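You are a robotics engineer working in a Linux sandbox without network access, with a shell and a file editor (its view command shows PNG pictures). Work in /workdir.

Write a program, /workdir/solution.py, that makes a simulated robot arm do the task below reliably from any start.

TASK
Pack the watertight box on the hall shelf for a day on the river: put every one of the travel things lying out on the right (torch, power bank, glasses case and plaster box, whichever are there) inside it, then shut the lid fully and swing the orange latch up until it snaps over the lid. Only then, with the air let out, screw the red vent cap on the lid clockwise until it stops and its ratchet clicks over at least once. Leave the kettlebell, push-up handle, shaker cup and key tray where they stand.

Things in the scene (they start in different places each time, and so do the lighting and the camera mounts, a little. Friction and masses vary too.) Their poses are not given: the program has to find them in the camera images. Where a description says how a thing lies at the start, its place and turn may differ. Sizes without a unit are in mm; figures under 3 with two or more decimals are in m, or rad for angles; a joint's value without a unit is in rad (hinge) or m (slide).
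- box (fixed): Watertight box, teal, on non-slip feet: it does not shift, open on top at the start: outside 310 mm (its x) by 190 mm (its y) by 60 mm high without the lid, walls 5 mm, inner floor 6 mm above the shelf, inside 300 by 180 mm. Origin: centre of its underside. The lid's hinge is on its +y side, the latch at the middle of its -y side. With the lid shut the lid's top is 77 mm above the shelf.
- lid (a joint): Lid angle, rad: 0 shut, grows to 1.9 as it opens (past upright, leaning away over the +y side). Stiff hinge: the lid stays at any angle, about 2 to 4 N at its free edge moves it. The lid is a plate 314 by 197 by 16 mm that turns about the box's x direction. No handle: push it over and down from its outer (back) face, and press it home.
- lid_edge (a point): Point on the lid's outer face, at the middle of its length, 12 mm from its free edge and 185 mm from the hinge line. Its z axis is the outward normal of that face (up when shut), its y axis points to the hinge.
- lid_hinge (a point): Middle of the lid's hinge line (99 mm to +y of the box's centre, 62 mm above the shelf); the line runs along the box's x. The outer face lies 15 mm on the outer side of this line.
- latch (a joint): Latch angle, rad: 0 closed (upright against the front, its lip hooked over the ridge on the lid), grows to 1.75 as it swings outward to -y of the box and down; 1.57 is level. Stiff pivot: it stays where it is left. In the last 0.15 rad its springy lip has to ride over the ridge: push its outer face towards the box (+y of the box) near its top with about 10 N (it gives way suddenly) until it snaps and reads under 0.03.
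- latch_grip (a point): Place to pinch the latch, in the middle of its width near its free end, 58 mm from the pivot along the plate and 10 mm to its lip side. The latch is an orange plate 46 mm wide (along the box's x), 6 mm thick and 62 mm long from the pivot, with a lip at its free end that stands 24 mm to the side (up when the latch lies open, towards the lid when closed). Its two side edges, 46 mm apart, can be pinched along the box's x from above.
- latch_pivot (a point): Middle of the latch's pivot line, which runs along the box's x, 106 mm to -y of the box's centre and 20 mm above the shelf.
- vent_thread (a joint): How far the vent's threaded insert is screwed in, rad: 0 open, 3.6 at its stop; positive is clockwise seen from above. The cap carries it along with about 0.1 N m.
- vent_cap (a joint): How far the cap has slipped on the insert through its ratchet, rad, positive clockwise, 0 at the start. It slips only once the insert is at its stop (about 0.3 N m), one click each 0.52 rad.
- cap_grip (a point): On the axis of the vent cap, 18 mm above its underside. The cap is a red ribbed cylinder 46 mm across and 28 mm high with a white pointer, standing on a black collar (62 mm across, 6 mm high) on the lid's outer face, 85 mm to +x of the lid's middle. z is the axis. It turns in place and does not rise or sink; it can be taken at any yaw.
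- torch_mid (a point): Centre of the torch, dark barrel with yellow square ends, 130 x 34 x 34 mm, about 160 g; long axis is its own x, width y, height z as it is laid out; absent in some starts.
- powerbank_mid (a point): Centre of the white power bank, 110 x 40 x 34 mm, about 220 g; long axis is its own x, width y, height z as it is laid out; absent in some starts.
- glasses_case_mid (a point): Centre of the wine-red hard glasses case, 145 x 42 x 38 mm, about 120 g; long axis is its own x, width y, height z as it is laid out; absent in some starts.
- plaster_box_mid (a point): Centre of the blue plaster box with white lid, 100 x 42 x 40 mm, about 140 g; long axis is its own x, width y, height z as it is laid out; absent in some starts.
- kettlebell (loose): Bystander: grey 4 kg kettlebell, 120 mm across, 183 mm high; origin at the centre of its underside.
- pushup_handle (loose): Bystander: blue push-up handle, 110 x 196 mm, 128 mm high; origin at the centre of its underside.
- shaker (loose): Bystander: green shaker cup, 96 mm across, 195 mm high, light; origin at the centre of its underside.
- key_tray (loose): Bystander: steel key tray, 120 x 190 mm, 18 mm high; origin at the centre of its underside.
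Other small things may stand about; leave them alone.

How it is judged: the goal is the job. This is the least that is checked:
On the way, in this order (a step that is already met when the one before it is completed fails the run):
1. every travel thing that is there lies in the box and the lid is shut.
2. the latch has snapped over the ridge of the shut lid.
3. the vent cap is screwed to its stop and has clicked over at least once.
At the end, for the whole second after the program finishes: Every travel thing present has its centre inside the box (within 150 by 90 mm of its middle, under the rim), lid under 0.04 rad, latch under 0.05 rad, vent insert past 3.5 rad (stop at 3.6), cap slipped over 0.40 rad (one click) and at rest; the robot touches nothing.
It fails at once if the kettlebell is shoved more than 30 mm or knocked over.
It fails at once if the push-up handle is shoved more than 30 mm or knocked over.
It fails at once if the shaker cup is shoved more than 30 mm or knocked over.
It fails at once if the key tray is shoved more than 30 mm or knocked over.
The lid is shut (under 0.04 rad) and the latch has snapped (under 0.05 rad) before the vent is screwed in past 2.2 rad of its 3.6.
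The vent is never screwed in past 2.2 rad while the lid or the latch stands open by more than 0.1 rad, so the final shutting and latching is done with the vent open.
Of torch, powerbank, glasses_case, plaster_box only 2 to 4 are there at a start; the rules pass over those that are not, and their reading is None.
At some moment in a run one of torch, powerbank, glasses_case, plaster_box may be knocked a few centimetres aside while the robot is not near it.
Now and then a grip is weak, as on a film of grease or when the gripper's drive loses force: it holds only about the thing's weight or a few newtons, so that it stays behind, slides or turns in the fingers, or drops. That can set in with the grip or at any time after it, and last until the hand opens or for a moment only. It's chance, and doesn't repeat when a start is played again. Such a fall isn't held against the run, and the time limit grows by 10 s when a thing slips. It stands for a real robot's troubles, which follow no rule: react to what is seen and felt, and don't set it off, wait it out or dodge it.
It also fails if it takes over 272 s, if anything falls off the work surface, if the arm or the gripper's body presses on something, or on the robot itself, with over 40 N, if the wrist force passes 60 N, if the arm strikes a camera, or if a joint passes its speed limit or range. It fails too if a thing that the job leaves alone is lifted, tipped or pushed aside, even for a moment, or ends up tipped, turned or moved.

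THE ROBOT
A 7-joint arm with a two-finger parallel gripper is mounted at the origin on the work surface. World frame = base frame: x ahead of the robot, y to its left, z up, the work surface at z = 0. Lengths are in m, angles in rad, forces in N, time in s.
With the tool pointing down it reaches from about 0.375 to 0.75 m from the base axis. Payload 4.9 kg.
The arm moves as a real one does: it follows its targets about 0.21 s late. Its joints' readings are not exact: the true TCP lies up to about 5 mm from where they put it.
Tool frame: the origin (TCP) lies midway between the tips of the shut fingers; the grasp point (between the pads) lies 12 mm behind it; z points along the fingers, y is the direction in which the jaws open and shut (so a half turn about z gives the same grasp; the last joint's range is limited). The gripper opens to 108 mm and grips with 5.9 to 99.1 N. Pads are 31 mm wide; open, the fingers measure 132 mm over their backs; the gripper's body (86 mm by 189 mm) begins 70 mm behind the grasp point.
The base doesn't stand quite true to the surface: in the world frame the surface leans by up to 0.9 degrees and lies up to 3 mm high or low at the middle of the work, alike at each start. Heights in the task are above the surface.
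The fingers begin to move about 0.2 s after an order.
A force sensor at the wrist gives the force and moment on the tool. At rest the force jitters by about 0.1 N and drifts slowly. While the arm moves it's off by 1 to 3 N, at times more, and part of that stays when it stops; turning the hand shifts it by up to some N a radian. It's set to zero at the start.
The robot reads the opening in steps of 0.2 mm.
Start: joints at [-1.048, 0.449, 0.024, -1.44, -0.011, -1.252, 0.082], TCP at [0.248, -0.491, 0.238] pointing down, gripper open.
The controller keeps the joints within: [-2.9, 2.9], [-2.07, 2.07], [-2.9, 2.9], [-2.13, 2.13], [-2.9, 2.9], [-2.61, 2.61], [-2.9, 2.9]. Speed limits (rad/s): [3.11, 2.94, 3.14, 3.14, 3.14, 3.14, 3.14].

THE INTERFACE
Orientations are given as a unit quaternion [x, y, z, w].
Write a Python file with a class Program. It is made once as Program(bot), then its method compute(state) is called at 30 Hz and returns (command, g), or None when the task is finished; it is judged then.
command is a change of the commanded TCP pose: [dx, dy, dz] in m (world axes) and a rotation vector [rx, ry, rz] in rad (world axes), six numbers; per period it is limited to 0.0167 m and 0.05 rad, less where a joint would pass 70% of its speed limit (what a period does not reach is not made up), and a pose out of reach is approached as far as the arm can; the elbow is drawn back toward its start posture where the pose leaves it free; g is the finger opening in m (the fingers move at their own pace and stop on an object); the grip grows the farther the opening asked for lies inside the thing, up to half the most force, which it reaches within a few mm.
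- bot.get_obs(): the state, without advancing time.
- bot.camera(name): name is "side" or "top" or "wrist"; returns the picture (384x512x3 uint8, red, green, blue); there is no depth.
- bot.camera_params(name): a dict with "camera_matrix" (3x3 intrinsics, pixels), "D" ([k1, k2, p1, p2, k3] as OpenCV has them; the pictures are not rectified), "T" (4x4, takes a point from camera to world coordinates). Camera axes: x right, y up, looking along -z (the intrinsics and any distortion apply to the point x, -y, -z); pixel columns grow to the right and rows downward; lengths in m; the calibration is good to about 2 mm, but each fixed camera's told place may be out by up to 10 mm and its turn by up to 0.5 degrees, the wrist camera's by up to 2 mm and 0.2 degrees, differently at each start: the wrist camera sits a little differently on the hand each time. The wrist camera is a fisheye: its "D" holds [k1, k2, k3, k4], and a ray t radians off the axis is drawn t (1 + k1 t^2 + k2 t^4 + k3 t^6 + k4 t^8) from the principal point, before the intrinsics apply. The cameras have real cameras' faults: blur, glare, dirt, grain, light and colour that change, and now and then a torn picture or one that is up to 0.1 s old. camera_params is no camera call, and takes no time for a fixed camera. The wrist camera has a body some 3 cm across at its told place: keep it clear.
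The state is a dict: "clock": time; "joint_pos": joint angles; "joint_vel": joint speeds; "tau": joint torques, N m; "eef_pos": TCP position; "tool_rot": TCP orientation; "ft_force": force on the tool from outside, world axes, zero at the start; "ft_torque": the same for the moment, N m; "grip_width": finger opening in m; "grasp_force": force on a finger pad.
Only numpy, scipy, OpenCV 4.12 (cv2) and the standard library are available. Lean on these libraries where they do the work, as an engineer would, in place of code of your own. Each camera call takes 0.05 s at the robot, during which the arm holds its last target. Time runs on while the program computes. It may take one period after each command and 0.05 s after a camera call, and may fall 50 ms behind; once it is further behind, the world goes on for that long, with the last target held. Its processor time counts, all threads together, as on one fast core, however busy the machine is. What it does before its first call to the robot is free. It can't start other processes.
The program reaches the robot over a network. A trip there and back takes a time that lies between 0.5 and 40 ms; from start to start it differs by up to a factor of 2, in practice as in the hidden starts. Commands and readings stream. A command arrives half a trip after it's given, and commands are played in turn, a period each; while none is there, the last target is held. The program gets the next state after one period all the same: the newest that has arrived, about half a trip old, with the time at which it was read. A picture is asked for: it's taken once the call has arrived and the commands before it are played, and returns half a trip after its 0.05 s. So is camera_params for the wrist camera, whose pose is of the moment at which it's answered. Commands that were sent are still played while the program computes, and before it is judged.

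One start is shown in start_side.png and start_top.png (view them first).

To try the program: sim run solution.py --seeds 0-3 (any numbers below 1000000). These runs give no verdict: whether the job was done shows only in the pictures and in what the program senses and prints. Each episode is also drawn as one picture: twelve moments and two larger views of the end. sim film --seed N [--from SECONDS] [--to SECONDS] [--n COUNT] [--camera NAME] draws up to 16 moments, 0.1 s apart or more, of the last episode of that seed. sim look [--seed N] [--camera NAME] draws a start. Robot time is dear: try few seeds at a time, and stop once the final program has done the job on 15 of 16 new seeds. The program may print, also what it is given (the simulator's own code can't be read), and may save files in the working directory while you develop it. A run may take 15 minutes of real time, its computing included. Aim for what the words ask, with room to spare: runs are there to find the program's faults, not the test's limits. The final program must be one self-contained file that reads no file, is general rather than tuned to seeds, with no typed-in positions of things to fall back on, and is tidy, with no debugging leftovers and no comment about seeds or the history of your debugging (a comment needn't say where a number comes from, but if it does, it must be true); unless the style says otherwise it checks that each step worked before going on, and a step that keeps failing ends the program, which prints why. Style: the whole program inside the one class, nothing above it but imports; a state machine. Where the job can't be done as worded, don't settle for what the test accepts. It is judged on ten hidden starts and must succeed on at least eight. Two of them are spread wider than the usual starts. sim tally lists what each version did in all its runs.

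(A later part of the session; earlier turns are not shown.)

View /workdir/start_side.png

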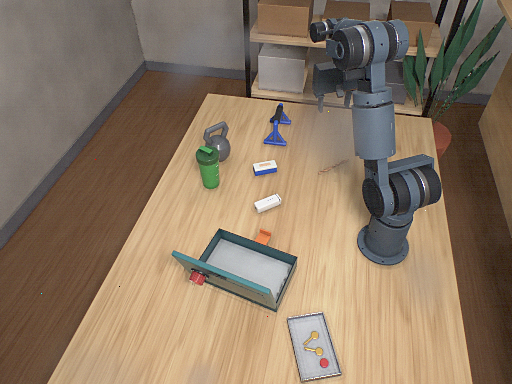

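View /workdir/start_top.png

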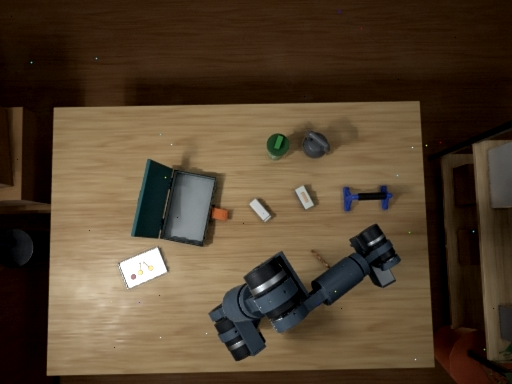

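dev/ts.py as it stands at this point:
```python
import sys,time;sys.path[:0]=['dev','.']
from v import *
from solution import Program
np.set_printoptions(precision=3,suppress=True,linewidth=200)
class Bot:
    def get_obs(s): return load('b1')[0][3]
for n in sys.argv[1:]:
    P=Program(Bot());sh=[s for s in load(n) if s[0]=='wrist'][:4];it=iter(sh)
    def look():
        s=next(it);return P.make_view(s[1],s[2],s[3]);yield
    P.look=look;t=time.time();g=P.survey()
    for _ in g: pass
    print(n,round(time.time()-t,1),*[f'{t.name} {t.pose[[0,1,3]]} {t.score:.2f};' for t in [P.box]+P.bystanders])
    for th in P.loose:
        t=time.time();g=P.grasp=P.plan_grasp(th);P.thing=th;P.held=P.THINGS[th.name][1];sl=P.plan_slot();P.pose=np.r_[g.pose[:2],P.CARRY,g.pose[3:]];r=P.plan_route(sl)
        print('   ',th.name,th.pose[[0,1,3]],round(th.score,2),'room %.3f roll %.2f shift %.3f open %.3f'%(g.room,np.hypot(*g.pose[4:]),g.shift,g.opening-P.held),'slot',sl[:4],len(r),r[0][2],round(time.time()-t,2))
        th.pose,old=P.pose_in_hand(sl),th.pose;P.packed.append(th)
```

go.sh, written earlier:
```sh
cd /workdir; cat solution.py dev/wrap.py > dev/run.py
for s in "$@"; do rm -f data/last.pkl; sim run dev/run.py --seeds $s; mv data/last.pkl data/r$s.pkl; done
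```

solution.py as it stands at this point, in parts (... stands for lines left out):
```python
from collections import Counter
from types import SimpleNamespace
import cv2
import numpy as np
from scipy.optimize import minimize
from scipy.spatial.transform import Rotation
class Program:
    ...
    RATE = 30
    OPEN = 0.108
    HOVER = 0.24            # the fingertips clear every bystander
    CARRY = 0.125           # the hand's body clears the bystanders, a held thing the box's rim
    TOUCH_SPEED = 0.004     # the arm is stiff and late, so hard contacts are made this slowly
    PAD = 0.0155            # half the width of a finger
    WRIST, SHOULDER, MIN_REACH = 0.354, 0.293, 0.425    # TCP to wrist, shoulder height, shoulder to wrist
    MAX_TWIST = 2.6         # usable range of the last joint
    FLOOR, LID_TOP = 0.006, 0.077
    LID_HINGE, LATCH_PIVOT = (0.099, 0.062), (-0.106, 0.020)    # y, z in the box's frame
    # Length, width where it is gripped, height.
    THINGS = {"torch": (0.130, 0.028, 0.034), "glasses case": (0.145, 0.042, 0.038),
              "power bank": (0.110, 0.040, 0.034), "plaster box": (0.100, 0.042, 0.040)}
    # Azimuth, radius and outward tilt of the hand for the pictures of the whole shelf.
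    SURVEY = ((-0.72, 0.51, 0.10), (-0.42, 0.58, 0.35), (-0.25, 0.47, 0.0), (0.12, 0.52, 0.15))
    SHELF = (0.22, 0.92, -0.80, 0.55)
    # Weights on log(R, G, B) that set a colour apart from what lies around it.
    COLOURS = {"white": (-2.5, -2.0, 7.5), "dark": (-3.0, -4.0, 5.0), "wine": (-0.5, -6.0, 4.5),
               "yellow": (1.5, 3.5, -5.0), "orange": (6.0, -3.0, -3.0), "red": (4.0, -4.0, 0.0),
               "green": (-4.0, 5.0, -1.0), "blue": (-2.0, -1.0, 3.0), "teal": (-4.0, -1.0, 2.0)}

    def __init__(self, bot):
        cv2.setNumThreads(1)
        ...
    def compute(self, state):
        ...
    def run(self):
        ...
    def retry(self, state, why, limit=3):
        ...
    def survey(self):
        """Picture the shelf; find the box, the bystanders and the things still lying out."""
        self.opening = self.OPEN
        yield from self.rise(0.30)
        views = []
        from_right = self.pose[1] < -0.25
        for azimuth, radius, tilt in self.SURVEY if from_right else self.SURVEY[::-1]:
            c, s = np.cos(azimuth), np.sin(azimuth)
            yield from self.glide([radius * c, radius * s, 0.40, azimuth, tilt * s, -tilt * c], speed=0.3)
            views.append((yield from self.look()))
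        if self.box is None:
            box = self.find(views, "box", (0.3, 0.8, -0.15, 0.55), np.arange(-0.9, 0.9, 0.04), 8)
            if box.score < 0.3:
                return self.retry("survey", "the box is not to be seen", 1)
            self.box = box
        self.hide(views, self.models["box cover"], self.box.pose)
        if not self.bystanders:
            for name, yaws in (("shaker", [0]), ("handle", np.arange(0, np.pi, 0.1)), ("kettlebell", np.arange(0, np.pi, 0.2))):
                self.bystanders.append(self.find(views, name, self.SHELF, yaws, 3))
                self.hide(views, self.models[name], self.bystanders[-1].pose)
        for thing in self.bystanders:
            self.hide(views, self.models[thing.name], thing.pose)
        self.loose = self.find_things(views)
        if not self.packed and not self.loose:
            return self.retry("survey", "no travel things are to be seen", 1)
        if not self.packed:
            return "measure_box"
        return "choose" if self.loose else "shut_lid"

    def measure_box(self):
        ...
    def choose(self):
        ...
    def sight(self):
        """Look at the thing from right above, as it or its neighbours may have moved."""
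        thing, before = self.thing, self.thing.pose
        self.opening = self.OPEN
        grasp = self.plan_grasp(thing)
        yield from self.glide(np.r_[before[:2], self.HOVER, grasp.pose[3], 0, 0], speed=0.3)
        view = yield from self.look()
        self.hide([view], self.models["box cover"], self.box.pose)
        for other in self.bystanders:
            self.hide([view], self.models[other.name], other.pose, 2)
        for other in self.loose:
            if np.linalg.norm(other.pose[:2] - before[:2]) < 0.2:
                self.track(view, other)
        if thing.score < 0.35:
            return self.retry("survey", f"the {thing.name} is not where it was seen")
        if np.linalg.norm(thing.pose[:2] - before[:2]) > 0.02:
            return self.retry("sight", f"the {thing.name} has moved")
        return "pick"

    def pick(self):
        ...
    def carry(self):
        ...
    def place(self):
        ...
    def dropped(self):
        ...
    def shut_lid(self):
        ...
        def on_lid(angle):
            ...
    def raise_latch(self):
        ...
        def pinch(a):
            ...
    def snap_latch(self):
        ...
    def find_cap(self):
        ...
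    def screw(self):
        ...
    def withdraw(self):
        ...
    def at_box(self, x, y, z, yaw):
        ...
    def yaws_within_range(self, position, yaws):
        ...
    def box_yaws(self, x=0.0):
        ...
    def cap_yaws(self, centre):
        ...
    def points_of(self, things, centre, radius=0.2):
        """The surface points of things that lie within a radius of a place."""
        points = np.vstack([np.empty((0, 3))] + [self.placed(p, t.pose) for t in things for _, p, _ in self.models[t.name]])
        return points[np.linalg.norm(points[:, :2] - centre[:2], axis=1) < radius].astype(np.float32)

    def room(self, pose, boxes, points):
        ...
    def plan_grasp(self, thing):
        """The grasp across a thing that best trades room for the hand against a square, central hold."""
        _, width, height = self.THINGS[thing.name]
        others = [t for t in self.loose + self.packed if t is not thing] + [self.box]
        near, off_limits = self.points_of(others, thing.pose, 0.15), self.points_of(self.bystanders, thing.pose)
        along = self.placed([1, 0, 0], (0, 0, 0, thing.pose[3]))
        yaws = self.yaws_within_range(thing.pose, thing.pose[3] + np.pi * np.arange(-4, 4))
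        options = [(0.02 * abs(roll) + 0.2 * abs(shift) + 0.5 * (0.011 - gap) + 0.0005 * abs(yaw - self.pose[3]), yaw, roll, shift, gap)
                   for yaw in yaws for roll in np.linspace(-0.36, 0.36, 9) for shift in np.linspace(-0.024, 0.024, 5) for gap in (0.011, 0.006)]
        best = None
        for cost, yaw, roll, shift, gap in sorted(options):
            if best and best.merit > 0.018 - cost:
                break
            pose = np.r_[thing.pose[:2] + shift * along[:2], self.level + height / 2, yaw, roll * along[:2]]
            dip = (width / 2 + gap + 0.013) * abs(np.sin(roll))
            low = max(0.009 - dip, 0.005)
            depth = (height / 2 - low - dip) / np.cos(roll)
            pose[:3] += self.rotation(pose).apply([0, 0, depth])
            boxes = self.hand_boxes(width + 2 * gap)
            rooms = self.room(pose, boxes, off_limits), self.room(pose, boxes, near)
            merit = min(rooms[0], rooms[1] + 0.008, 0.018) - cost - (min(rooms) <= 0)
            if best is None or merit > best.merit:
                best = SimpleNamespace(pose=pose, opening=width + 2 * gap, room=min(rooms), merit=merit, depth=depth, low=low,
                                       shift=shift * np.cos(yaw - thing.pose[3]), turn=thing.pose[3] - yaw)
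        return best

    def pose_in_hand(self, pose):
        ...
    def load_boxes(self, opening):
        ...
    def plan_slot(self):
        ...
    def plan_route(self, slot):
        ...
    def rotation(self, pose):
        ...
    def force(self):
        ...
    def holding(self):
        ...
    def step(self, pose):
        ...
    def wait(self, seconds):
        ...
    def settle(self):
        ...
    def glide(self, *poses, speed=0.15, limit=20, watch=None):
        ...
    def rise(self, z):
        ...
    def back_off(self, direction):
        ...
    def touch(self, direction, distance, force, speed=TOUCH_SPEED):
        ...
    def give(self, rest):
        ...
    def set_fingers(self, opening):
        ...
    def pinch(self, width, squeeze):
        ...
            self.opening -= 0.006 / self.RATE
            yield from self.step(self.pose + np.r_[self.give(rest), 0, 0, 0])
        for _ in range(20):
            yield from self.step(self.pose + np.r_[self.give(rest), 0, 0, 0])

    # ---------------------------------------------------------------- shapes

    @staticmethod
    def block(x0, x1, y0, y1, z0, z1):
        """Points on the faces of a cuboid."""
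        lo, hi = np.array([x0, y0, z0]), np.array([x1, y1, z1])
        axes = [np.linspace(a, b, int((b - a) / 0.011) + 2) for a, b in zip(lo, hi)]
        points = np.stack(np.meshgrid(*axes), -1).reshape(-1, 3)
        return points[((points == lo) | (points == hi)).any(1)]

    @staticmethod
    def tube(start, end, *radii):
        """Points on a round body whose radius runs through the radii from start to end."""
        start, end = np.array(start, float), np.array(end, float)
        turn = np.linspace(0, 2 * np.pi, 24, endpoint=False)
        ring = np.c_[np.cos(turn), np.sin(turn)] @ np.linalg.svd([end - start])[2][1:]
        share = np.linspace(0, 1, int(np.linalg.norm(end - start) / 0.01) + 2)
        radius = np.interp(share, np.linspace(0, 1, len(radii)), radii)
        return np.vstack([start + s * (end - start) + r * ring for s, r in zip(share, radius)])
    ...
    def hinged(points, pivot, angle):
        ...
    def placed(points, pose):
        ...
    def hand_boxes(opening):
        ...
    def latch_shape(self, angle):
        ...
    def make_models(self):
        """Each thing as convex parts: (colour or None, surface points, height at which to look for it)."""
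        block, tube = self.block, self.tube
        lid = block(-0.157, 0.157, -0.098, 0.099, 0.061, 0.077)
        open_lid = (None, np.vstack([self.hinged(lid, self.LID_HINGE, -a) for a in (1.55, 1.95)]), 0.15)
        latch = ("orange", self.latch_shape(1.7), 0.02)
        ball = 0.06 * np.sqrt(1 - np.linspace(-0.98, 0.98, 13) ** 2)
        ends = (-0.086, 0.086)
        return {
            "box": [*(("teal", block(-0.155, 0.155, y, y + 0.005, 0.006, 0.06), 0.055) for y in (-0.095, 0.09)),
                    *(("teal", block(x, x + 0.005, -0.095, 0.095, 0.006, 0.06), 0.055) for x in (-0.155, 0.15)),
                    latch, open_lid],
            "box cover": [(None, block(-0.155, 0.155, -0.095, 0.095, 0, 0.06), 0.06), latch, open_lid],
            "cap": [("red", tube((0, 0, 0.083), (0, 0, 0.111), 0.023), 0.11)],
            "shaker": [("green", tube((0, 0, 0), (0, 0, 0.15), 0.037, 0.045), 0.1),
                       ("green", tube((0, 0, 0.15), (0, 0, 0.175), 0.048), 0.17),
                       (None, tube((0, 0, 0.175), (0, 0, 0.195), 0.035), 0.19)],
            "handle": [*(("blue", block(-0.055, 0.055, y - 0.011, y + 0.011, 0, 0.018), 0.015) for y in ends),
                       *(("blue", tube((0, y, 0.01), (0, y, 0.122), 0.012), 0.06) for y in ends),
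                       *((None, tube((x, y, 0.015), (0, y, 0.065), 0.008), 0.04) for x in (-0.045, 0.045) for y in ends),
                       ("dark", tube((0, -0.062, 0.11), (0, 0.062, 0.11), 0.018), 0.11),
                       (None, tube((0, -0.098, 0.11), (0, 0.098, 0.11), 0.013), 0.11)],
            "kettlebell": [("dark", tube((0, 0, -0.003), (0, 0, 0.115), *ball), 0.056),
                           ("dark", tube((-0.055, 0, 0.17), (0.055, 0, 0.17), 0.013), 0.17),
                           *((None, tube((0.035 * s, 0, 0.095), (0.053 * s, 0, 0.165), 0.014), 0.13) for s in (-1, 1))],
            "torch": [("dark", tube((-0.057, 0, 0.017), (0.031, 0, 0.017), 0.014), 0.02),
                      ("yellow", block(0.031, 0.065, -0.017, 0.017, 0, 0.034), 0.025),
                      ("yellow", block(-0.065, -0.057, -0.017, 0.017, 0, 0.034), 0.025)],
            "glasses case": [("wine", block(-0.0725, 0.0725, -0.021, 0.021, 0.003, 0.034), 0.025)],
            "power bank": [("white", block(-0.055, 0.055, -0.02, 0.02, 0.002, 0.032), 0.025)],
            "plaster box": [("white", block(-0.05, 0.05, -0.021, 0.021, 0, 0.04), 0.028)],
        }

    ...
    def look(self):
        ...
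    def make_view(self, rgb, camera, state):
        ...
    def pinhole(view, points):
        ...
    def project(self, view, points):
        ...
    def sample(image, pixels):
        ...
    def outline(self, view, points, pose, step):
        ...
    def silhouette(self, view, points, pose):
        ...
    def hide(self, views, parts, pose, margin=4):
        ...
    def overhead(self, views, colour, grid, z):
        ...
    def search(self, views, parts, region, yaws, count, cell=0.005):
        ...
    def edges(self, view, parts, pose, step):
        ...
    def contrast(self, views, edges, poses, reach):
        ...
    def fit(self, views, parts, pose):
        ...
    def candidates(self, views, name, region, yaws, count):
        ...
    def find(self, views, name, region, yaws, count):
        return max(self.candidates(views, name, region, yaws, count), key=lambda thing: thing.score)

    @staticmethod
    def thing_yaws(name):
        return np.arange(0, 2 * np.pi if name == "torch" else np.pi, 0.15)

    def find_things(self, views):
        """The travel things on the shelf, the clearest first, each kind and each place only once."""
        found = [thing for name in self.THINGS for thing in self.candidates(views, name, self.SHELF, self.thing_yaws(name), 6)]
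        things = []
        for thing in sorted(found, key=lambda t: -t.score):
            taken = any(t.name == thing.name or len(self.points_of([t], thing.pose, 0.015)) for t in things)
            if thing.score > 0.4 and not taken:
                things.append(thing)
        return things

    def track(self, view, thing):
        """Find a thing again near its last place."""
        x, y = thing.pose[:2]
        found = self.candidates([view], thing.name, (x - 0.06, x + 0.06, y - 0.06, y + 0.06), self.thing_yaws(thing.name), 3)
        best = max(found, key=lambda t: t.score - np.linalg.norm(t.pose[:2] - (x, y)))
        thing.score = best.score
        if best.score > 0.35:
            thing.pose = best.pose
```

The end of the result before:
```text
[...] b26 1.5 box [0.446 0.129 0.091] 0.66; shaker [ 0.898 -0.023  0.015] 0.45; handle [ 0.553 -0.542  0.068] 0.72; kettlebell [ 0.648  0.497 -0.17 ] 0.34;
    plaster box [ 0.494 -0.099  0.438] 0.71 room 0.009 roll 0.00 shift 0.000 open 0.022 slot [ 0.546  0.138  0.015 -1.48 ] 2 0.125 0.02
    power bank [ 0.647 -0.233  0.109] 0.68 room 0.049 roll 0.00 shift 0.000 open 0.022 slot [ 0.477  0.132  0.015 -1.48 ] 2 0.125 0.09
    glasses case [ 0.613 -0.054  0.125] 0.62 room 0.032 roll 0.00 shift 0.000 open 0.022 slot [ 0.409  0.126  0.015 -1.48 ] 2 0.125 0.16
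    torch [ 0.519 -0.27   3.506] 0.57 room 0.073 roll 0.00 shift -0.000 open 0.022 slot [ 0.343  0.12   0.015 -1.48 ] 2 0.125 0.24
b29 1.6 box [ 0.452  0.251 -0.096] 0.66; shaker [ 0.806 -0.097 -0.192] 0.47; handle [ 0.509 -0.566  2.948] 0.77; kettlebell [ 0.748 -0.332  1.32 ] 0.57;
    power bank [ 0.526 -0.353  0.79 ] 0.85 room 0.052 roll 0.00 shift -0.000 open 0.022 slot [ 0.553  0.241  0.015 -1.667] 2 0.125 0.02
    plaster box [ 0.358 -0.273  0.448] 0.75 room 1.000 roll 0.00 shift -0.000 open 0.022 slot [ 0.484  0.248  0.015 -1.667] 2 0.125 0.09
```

```bash
cd /workdir; python3 - <<'E'
s=open('solution.py').read()
def rep(a,b,n=1):
    global s
    assert s.count(a)>=1,a
    s=s.replace(a,b)
rep("    SHELF = (0.22, 0.92, -0.80, 0.55)\n","")
rep("""        if not self.bystanders:
""","""        right_side = (0.22, 0.92, -0.80, self.box.pose[1] + 0.08)
        if not self.bystanders:
""")
rep("name, self.SHELF, yaws","name, right_side, yaws")
rep("self.loose = self.find_things(views)","self.loose = self.find_things(views, right_side)")
rep('''    def find_things(self, views):''','''    def find_things(self, views, region):''')
rep("self.candidates(views, name, self.SHELF, self.thing_yaws(name), 6)","self.thing_candidates(views, name, region, 6)")
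rep("self.candidates([view], thing.name, (x - 0.06, x + 0.06, y - 0.06, y + 0.06), self.thing_yaws(thing.name), 3)","self.thing_candidates([view], thing.name, (x - 0.06, x + 0.06, y - 0.06, y + 0.06), 3)")
rep('''    @staticmethod
    def thing_yaws(name):
        return np.arange(0, 2 * np.pi if name == "torch" else np.pi, 0.15)
''','''    def thing_candidates(self, views, name, region, count):
        """Fits of a travel thing; both long sides have to show, which a mere edge does not."""
        found = self.candidates(views, name, region, np.arange(0, 2 * np.pi if name == "torch" else np.pi, 0.15), count)
        for thing in found:
            edges = [self.edges(view, self.models[name], thing.pose, 4) for view in views]
            for side in (-1, 1):
                half = [[column[side * edge[0][:, 1] > 0] for column in edge] for edge in edges]
                thing.score = min(thing.score, 1.8 * self.contrast(views, half, [thing.pose], 1.8)[0])
        return found
''')
rep('''[self.placed(p, t.pose) for t in things for _, p, _ in self.models[t.name]])''','''[self.placed(p, t.pose) for t in things
                                                 for _, p, _ in self.models[t.name] + self.models.get(t.name + " bounds", [])])''')
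rep('''            "torch": [("dark"''','''            "kettlebell bounds": [(None, tube((0, 0, 0.12), (0, 0, 0.183), 0.055, 0.062, 0.06), 0.15)],
            "torch": [("dark"''')
rep("_, width, height = self.THINGS[thing.name]","length, width, height = self.THINGS[thing.name]")
rep("""                   for yaw in yaws for roll in np.linspace(-0.36, 0.36, 9) for shift in np.linspace(-0.024, 0.024, 5) for gap in (0.011, 0.006)]""","""                   for yaw in yaws for roll in np.linspace(-0.36, 0.36, 9)
                   for shift in np.linspace(-1, 1, 9) * (length / 2 - 0.014) for gap in (0.011, 0.006)]""")
rep("""        for other in self.bystanders:
            self.hide([view]""","""        for other in self.bystanders:
            pose, score = self.fit([view], self.models[other.name], other.pose)
            if score > 0.5:
                other.pose = pose
            self.hide([view]""")
open('solution.py','w').write(s)
E
python3 dev/ts.py b0 b24 b35 b18 b22 b1 b4 b8 b13 b15 b20 b23 b26 b29 | cut -c1-170; bash dev/go.sh 4
```

```text
b0 1.7 box [0.465 0.263 0.22 ] 0.55; shaker [ 0.736 -0.141  0.308] 0.34; handle [ 0.507 -0.528  2.99 ] 0.65; kettlebell [ 0.826 -0.374  1.16 ] 0.41;
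    glasses case [ 0.646 -0.317  2.35 ] 0.57 room 0.034 roll 0.00 shift -0.000 open 0.022 slot [ 0.563  0.285  0.015 -1.351] 3 0.125 0.04
    torch [ 0.366 -0.384  5.384] 0.52 room 0.080 roll 0.00 shift 0.000 open 0.022 slot [ 0.502  0.272  0.015 -1.351] 2 0.125 0.09
b24 1.7 box [ 0.533  0.111 -0.176] 0.49; shaker [ 0.81  -0.118 -0.038] 0.25; handle [ 0.503 -0.58   2.965] 0.68; kettlebell [ 0.719 -0.367  0.567] 0.39;
    plaster box [ 0.461 -0.153  1.128] 0.6 room 0.079 roll 0.00 shift 0.000 open 0.022 slot [ 0.633  0.094  0.015 -1.747] 2 0.125 0.02
    power bank [ 0.393 -0.335  0.374] 0.58 room 0.044 roll 0.00 shift 0.000 open 0.022 slot [ 0.565  0.106  0.015 -1.747] 2 0.125 0.09
    torch [ 0.524 -0.323  3.078] 0.49 room 0.035 roll 0.00 shift -0.000 open 0.022 slot [ 0.506  0.116  0.015 -1.747] 2 0.125 0.15
b35 1.7 box [0.442 0.107 0.092] 0.65; shaker [ 0.803 -0.098  0.244] 0.53; handle [ 0.51  -0.579  0.173] 0.67; kettlebell [ 0.718 -0.302  0.598] 0.49;
    plaster box [ 0.578 -0.413  2.998] 0.65 room 0.016 roll 0.00 shift 0.027 open 0.022 slot [ 0.545  0.089  0.015 -1.479] 2 0.125 0.09
    power bank [ 0.536 -0.16   1.531] 0.61 room 0.060 roll 0.00 shift -0.000 open 0.022 slot [ 0.473  0.11   0.015 -1.479] 2 0.125 0.08
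b18 1.6 box [ 0.509  0.133 -0.192] 0.61; shaker [ 0.771 -0.107  0.059] 0.43; handle [ 0.549 -0.566  2.863] 0.74; kettlebell [ 0.778 -0.309  1.382] 0.59;
    power bank [ 0.534 -0.251  0.186] 0.6 room 0.090 roll 0.00 shift 0.000 open 0.022 slot [ 0.611  0.113  0.015 -1.762] 2 0.125 0.02
b22 1.6 box [0.487 0.133 0.088] 0.61; shaker [ 0.779 -0.116  0.363] 0.39; handle [ 0.525 -0.56  -0.037] 0.82; kettlebell [ 0.689 -0.212  2.537] 0.47;
    plaster box [ 0.543 -0.252  0.413] 0.88 room 0.022 roll 0.00 shift -0.000 open 0.022 slot [ 0.588  0.141  0.015 -1.482] 3 0.125 0.05
    power bank [ 0.425 -0.162  0.121] 0.78 room 0.042 roll 0.00 shift 0.000 open 0.022 slot [ 0.519  0.135  0.015 -1.482] 2 0.125 0.09
    torch [ 0.391 -0.289  0.424] 0.63 room 0.120 roll 0.00 shift 0.000 open 0.022 slot [ 0.456  0.13   0.015 -1.482] 2 0.125 0.16
b1 1.8 box [0.575 0.057 0.081] 0.76; shaker [ 0.763 -0.101  0.354] 0.47; handle [ 0.496 -0.576  0.088] 0.79; kettlebell [ 0.702 -0.327  2.409] 0.65;
    plaster box [ 0.613 -0.212  2.664] 0.83 room 0.018 roll 0.18 shift -0.000 open 0.022 slot [ 0.675  0.066  0.019 -1.49 ] 2 0.125 0.1
    power bank [ 0.488 -0.418 -0.08 ] 0.82 room 0.018 roll 0.36 shift -0.041 open 0.022 slot [0.61  0.019 0.027 1.652] 1 0.125 0.28
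    glasses case [ 0.42  -0.241  0.441] 0.66 room 1.000 roll 0.00 shift 0.000 open 0.022 slot [ 0.538  0.054  0.015 -1.49 ] 2 0.125 0.17
b4 1.8 box [ 0.52   0.125 -0.2  ] 0.61; shaker [ 0.771 -0.08   0.325] 0.60; handle [ 0.532 -0.531  0.176] 0.77; kettlebell [ 0.789 -0.279  2.175] 0.68;
    plaster box [ 0.548 -0.227  0.457] 0.79 room 0.047 roll 0.00 shift 0.000 open 0.022 slot [ 0.619  0.105  0.015 -1.771] 2 0.125 0.02
    power bank [ 0.356 -0.323  2.329] 0.69 room 0.101 roll 0.00 shift -0.000 open 0.022 slot [ 0.552  0.119  0.015 -1.771] 2 0.125 0.09
    torch [ 0.643 -0.145  1.043] 0.62 room 0.027 roll 0.09 shift 0.000 open 0.022 slot [ 0.49   0.131  0.015 -1.771] 2 0.125 0.15
b8 1.8 box [ 0.491  0.054 -0.023] 0.67; shaker [ 0.771 -0.104  0.316] 0.49; handle [ 0.49  -0.573  2.866] 0.71; kettlebell [ 0.846 -0.314  0.786] 0.60;
    glasses case [ 0.654 -0.298  0.375] 0.76 room 0.036 roll 0.00 shift 0.000 open 0.022 slot [ 0.592  0.052  0.015 -1.594] 2 0.125 0.02
    plaster box [ 0.444 -0.206  1.569] 0.73 room 0.069 roll 0.00 shift 0.000 open 0.022 slot [ 0.523  0.053  0.015 -1.594] 2 0.125 0.09
    power bank [ 0.556 -0.382  0.36 ] 0.67 room 0.037 roll 0.00 shift -0.000 open 0.022 slot [ 0.454  0.055  0.015 -1.594] 2 0.125 0.16
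b13 1.8 box [ 0.514  0.184 -0.104] 0.65; shaker [ 0.81  -0.084  0.178] 0.49; handle [ 0.446 -0.555  2.86 ] 0.79; kettlebell [ 0.743 -0.264  0.71 ] 0.62;
    power bank [ 0.469 -0.384  2.931] 0.84 room 0.018 roll 0.36 shift -0.000 open 0.022 slot [ 0.615  0.173  0.027 -1.675] 2 0.125 0.07
    plaster box [ 0.365 -0.325 -0.068] 0.83 room 0.087 roll 0.00 shift 0.000 open 0.022 slot [ 0.546  0.181  0.015 -1.675] 2 0.125 0.08
    torch [ 0.686 -0.124  2.358] 0.64 room 0.025 roll 0.00 shift -0.038 open 0.022 slot [0.479 0.149 0.015 1.466] 2 0.125 0.22
b15 1.8 box [ 0.582  0.085 -0.167] 0.75; shaker [ 0.797 -0.12   0.19 ] 0.36; handle [ 0.533 -0.554  0.024] 0.73; kettlebell [ 0.771 -0.346  1.809] 0.45;
    power bank [ 0.547 -0.182  1.902] 0.74 room 0.037 roll 0.00 shift -0.000 open 0.022 slot [ 0.682  0.068  0.015 -1.738] 1 0.125 0.05
    glasses case [ 0.55  -0.317  1.641] 0.66 room 0.064 roll 0.00 shift -0.000 open 0.022 slot [ 0.614  0.079  0.015 -1.738] 2 0.125 0.09
b20 1.8 box [ 0.569  0.148 -0.138] 0.76; shaker [ 0.816 -0.102  0.197] 0.60; handle [ 0.464 -0.549 -0.081] 0.80; kettlebell [ 0.614 -0.444 -0.166] 0.64;
    power bank [ 0.477 -0.342  2.743] 0.86 room 0.023 roll 0.18 shift -0.000 open 0.022 slot [ 0.669  0.134  0.019 -1.709] 2 0.125 0.03
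    glasses case [ 0.63  -0.276  3.013] 0.74 room 0.024 roll 0.09 shift -0.000 open 0.022 slot [ 0.6    0.144  0.015 -1.709] 2 0.125 0.09
b23 1.7 box [ 0.513  0.233 -0.182] 0.63; shaker [ 0.774 -0.074  0.424] 0.22; handle [ 0.464 -0.602  0.165] 0.70; kettlebell [ 0.738 -0.292  2.658] 0.27;
    glasses case [ 0.457 -0.225  1.579] 0.72 room 1.000 roll 0.00 shift 0.000 open 0.022 slot [ 0.612  0.214  0.015 -1.753] 2 0.125 0.02
    torch [ 0.522 -0.404  6.108] 0.59 room 0.021 roll 0.09 shift 0.000 open 0.022 slot [ 0.55   0.226  0.015 -1.753] 2 0.125 0.08
b26 1.7 box [0.446 0.129 0.091] 0.66; shaker [ 0.898 -0.023  0.015] 0.45; handle [ 0.553 -0.542  0.067] 0.73; kettlebell [ 0.856 -0.191  1.613] 0.47;
    plaster box [ 0.494 -0.099  0.438] 0.71 room 0.009 roll 0.00 shift 0.000 open 0.022 slot [ 0.546  0.138  0.015 -1.48 ] 2 0.125 0.02
    power bank [ 0.647 -0.233  0.109] 0.68 room 0.048 roll 0.00 shift 0.000 open 0.022 slot [ 0.477  0.132  0.015 -1.48 ] 2 0.125 0.08
    glasses case [ 0.613 -0.054  0.132] 0.62 room 0.032 roll 0.00 shift 0.000 open 0.022 slot [ 0.409  0.126  0.015 -1.48 ] 2 0.125 0.15
    torch [ 0.518 -0.27   3.499] 0.57 room 0.073 roll 0.00 shift -0.000 open 0.022 slot [ 0.343  0.12   0.015 -1.48 ] 2 0.125 0.23
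b29 1.7 box [ 0.452  0.251 -0.096] 0.66; shaker [ 0.806 -0.097 -0.192] 0.47; handle [ 0.509 -0.566  2.948] 0.77; kettlebell [ 0.748 -0.332  1.32 ] 0.57;
    power bank [ 0.526 -0.353  0.79 ] 0.85 room 0.052 roll 0.00 shift -0.000 open 0.022 slot [ 0.553  0.241  0.015 -1.667] 2 0.125 0.02
    plaster box [ 0.358 -0.273  0.448] 0.75 room 1.000 roll 0.00 shift -0.000 open 0.022 slot [ 0.484  0.248  0.015 -1.667] 2 0.125 0.08
seed 4: ran (252.89 s, 2.56 s of it while the program computed)
  peaks (forces smoothed over 0.04 s; joint_speed as a share of its limit): {'wrist_N': 24.45, 'joint_speed': 0.61}
  printed:
    0.0 survey 
    7.3 measure_box [('box', [0.5196, 0.122, 0.0, -0.1961], 0.68), ('shaker', [0.7711, -0.0805, 0.0, -0.0027], 0.61), ('handle', [0.5316, -0.5318, 0.0, 0.1781], 0.76), ('kettlebell', [0.7886, -0.279, 0.0, 2.1738], 0.7), ('plaster box', [0.5478, -0.2271, 0.0, 0.4603], 0.83), ('power bank', [0.3562, -0.324, 0.0, 2.3165], 0.69), ('torch', [0.6429, -0.1455, 0.0, 1.0407], 0.63)]
    12.3 sight [('box', [0.5225, 0.1244, 0.0, -0.1998], 0.68)]
    14.8 pick [('plaster box', [0.5487, -0.2259, 0.0, 0.4672], 0.8)]
    TOUCH [ 0.5488 -0.2261  0.0032] namespace(pose=array([ 0.5487, -0.2259,  0.009 , -2.6744,  0.    ,  0.    ]), opening=0.064, room=np.float32(0.04974403), merit=np.float64(0.017996542219882415), depth=np.float64(0.011000000000000001), low=np.float64(0.009), shift=np.float64(-0.0), turn=np.float64(3.141592653589793))
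    HELD 0.041817 49.403876066207886
    21.8 carry 
    24.8 place 
    LIGHT 0.041817 45.05950570106506
    PLACE [0.6212 0.1042 0.0195] [ 0.6214  0.1043  0.015  -1.7706  0.      0.    ]
    30.4 sight 
    32.8 pick [('power bank', [0.3547, -0.3254, 0.0, 2.3156], 0.71)]
    TOUCH [ 0.3547 -0.3256  0.0004] namespace(pose=array([ 0.3547, -0.3254,  0.0122, -0.826 , -0.    ,  0.    ]), opening=0.062, room=np.float32(0.10171823), merit=np.float64(0.017999583813879422), depth=np.float64(0.008000000000000002), low=np.float64(0.009), shift=np.float64(-0.0), turn=np.float64(3.141592653589793))
    HELD 0.03975 49.48192477226257
    40.7 carry 
    44.2 place 
    LIGHT 0.039909 46.70794665813446
    PLACE [0.5539 0.1177 0.0187] [ 0.5538  0.118   0.015  -1.7706  0.      0.    ]
    49.6 sight 
    54.3 pick [('torch', [0.641, -0.1457, 0.0, 1.0477], 0.58)]
    TOUCH [ 0.6415 -0.1462  0.0068] namespace(pose=array([ 0.6416, -0.1461,  0.0094,  1.0477, -0.045 , -0.078 ]), opening=0.05, room=np.float32(0.026494324), merit=np.float64(0.016193146923524086), depth=np.float64(0.008032509711385728), low=np.float64(0.005584615130475581), shift=np.float64(0.0), turn=np.float64(0.0))
    HELD 0.026393999999999997 48.57101941269889
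    60.7 carry 
    66.2 place 
    LIGHT 0.026552999999999997 45.80751690758376
    PLACE [0.4951 0.1297 0.0173] [ 0.495   0.1299  0.015  -1.7706  0.      0.    ]
    72.9 survey 
    82.0 shut_lid [('box', [0.5225, 0.1244, 0.0, -0.1998], 0.68), ('shaker', [0.7677, -0.0815, 0.0, 0.0255], 0.61), ('handle', [0.5331, -0.5298, 0.0, 0.1962], 0.76), ('kettlebell', [0.7886, -0.279, 0.0, 2.1738], 0.7)]
    LID [0.4539 0.0878 0.0797] [0.4776 0.2048 0.0807]
    98.3 raise_latch 
    LATCH 0.045792 41.322421724908054 [-6.8305  4.7313  3.0579]
    RESYNC [-0.0032 -0.0025 -0.0011] [-0.0026  0.0072 -0.0022] [ 0.1269  0.5708 -0.0645 -1.8087  0.047  -0.771   1.8114]
    109.3 snap_latch 
    RESYNC [0.003  0.0019 0.0011] [ 0.0022 -0.0069  0.002 ] [ 0.0968  0.5684 -0.0581 -1.8097  0.0482 -0.7579  1.7816]
    SNAP -0.007307412697942939
    Trying again: the latch does not snap.
    SNAP 4.405494355791406e-05
    127.5 find_cap 
    CAP [-0.0028  0.0019  0.    ] 0.6909334009342116
    134.6 screw 
    Trying again: the vent cap has not clicked.
    Trying again: the vent cap has not clicked.
    Trying again: the vent cap has not clicked.
    Trying again: the vent cap has not clicked.
    Trying again: the vent cap has not clicked.
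    Giving up: the vent cap has not clicked.
    251.4 end 
seed 4 drawn, picture: /workdir/pics/film_23_4.png
1 run
```

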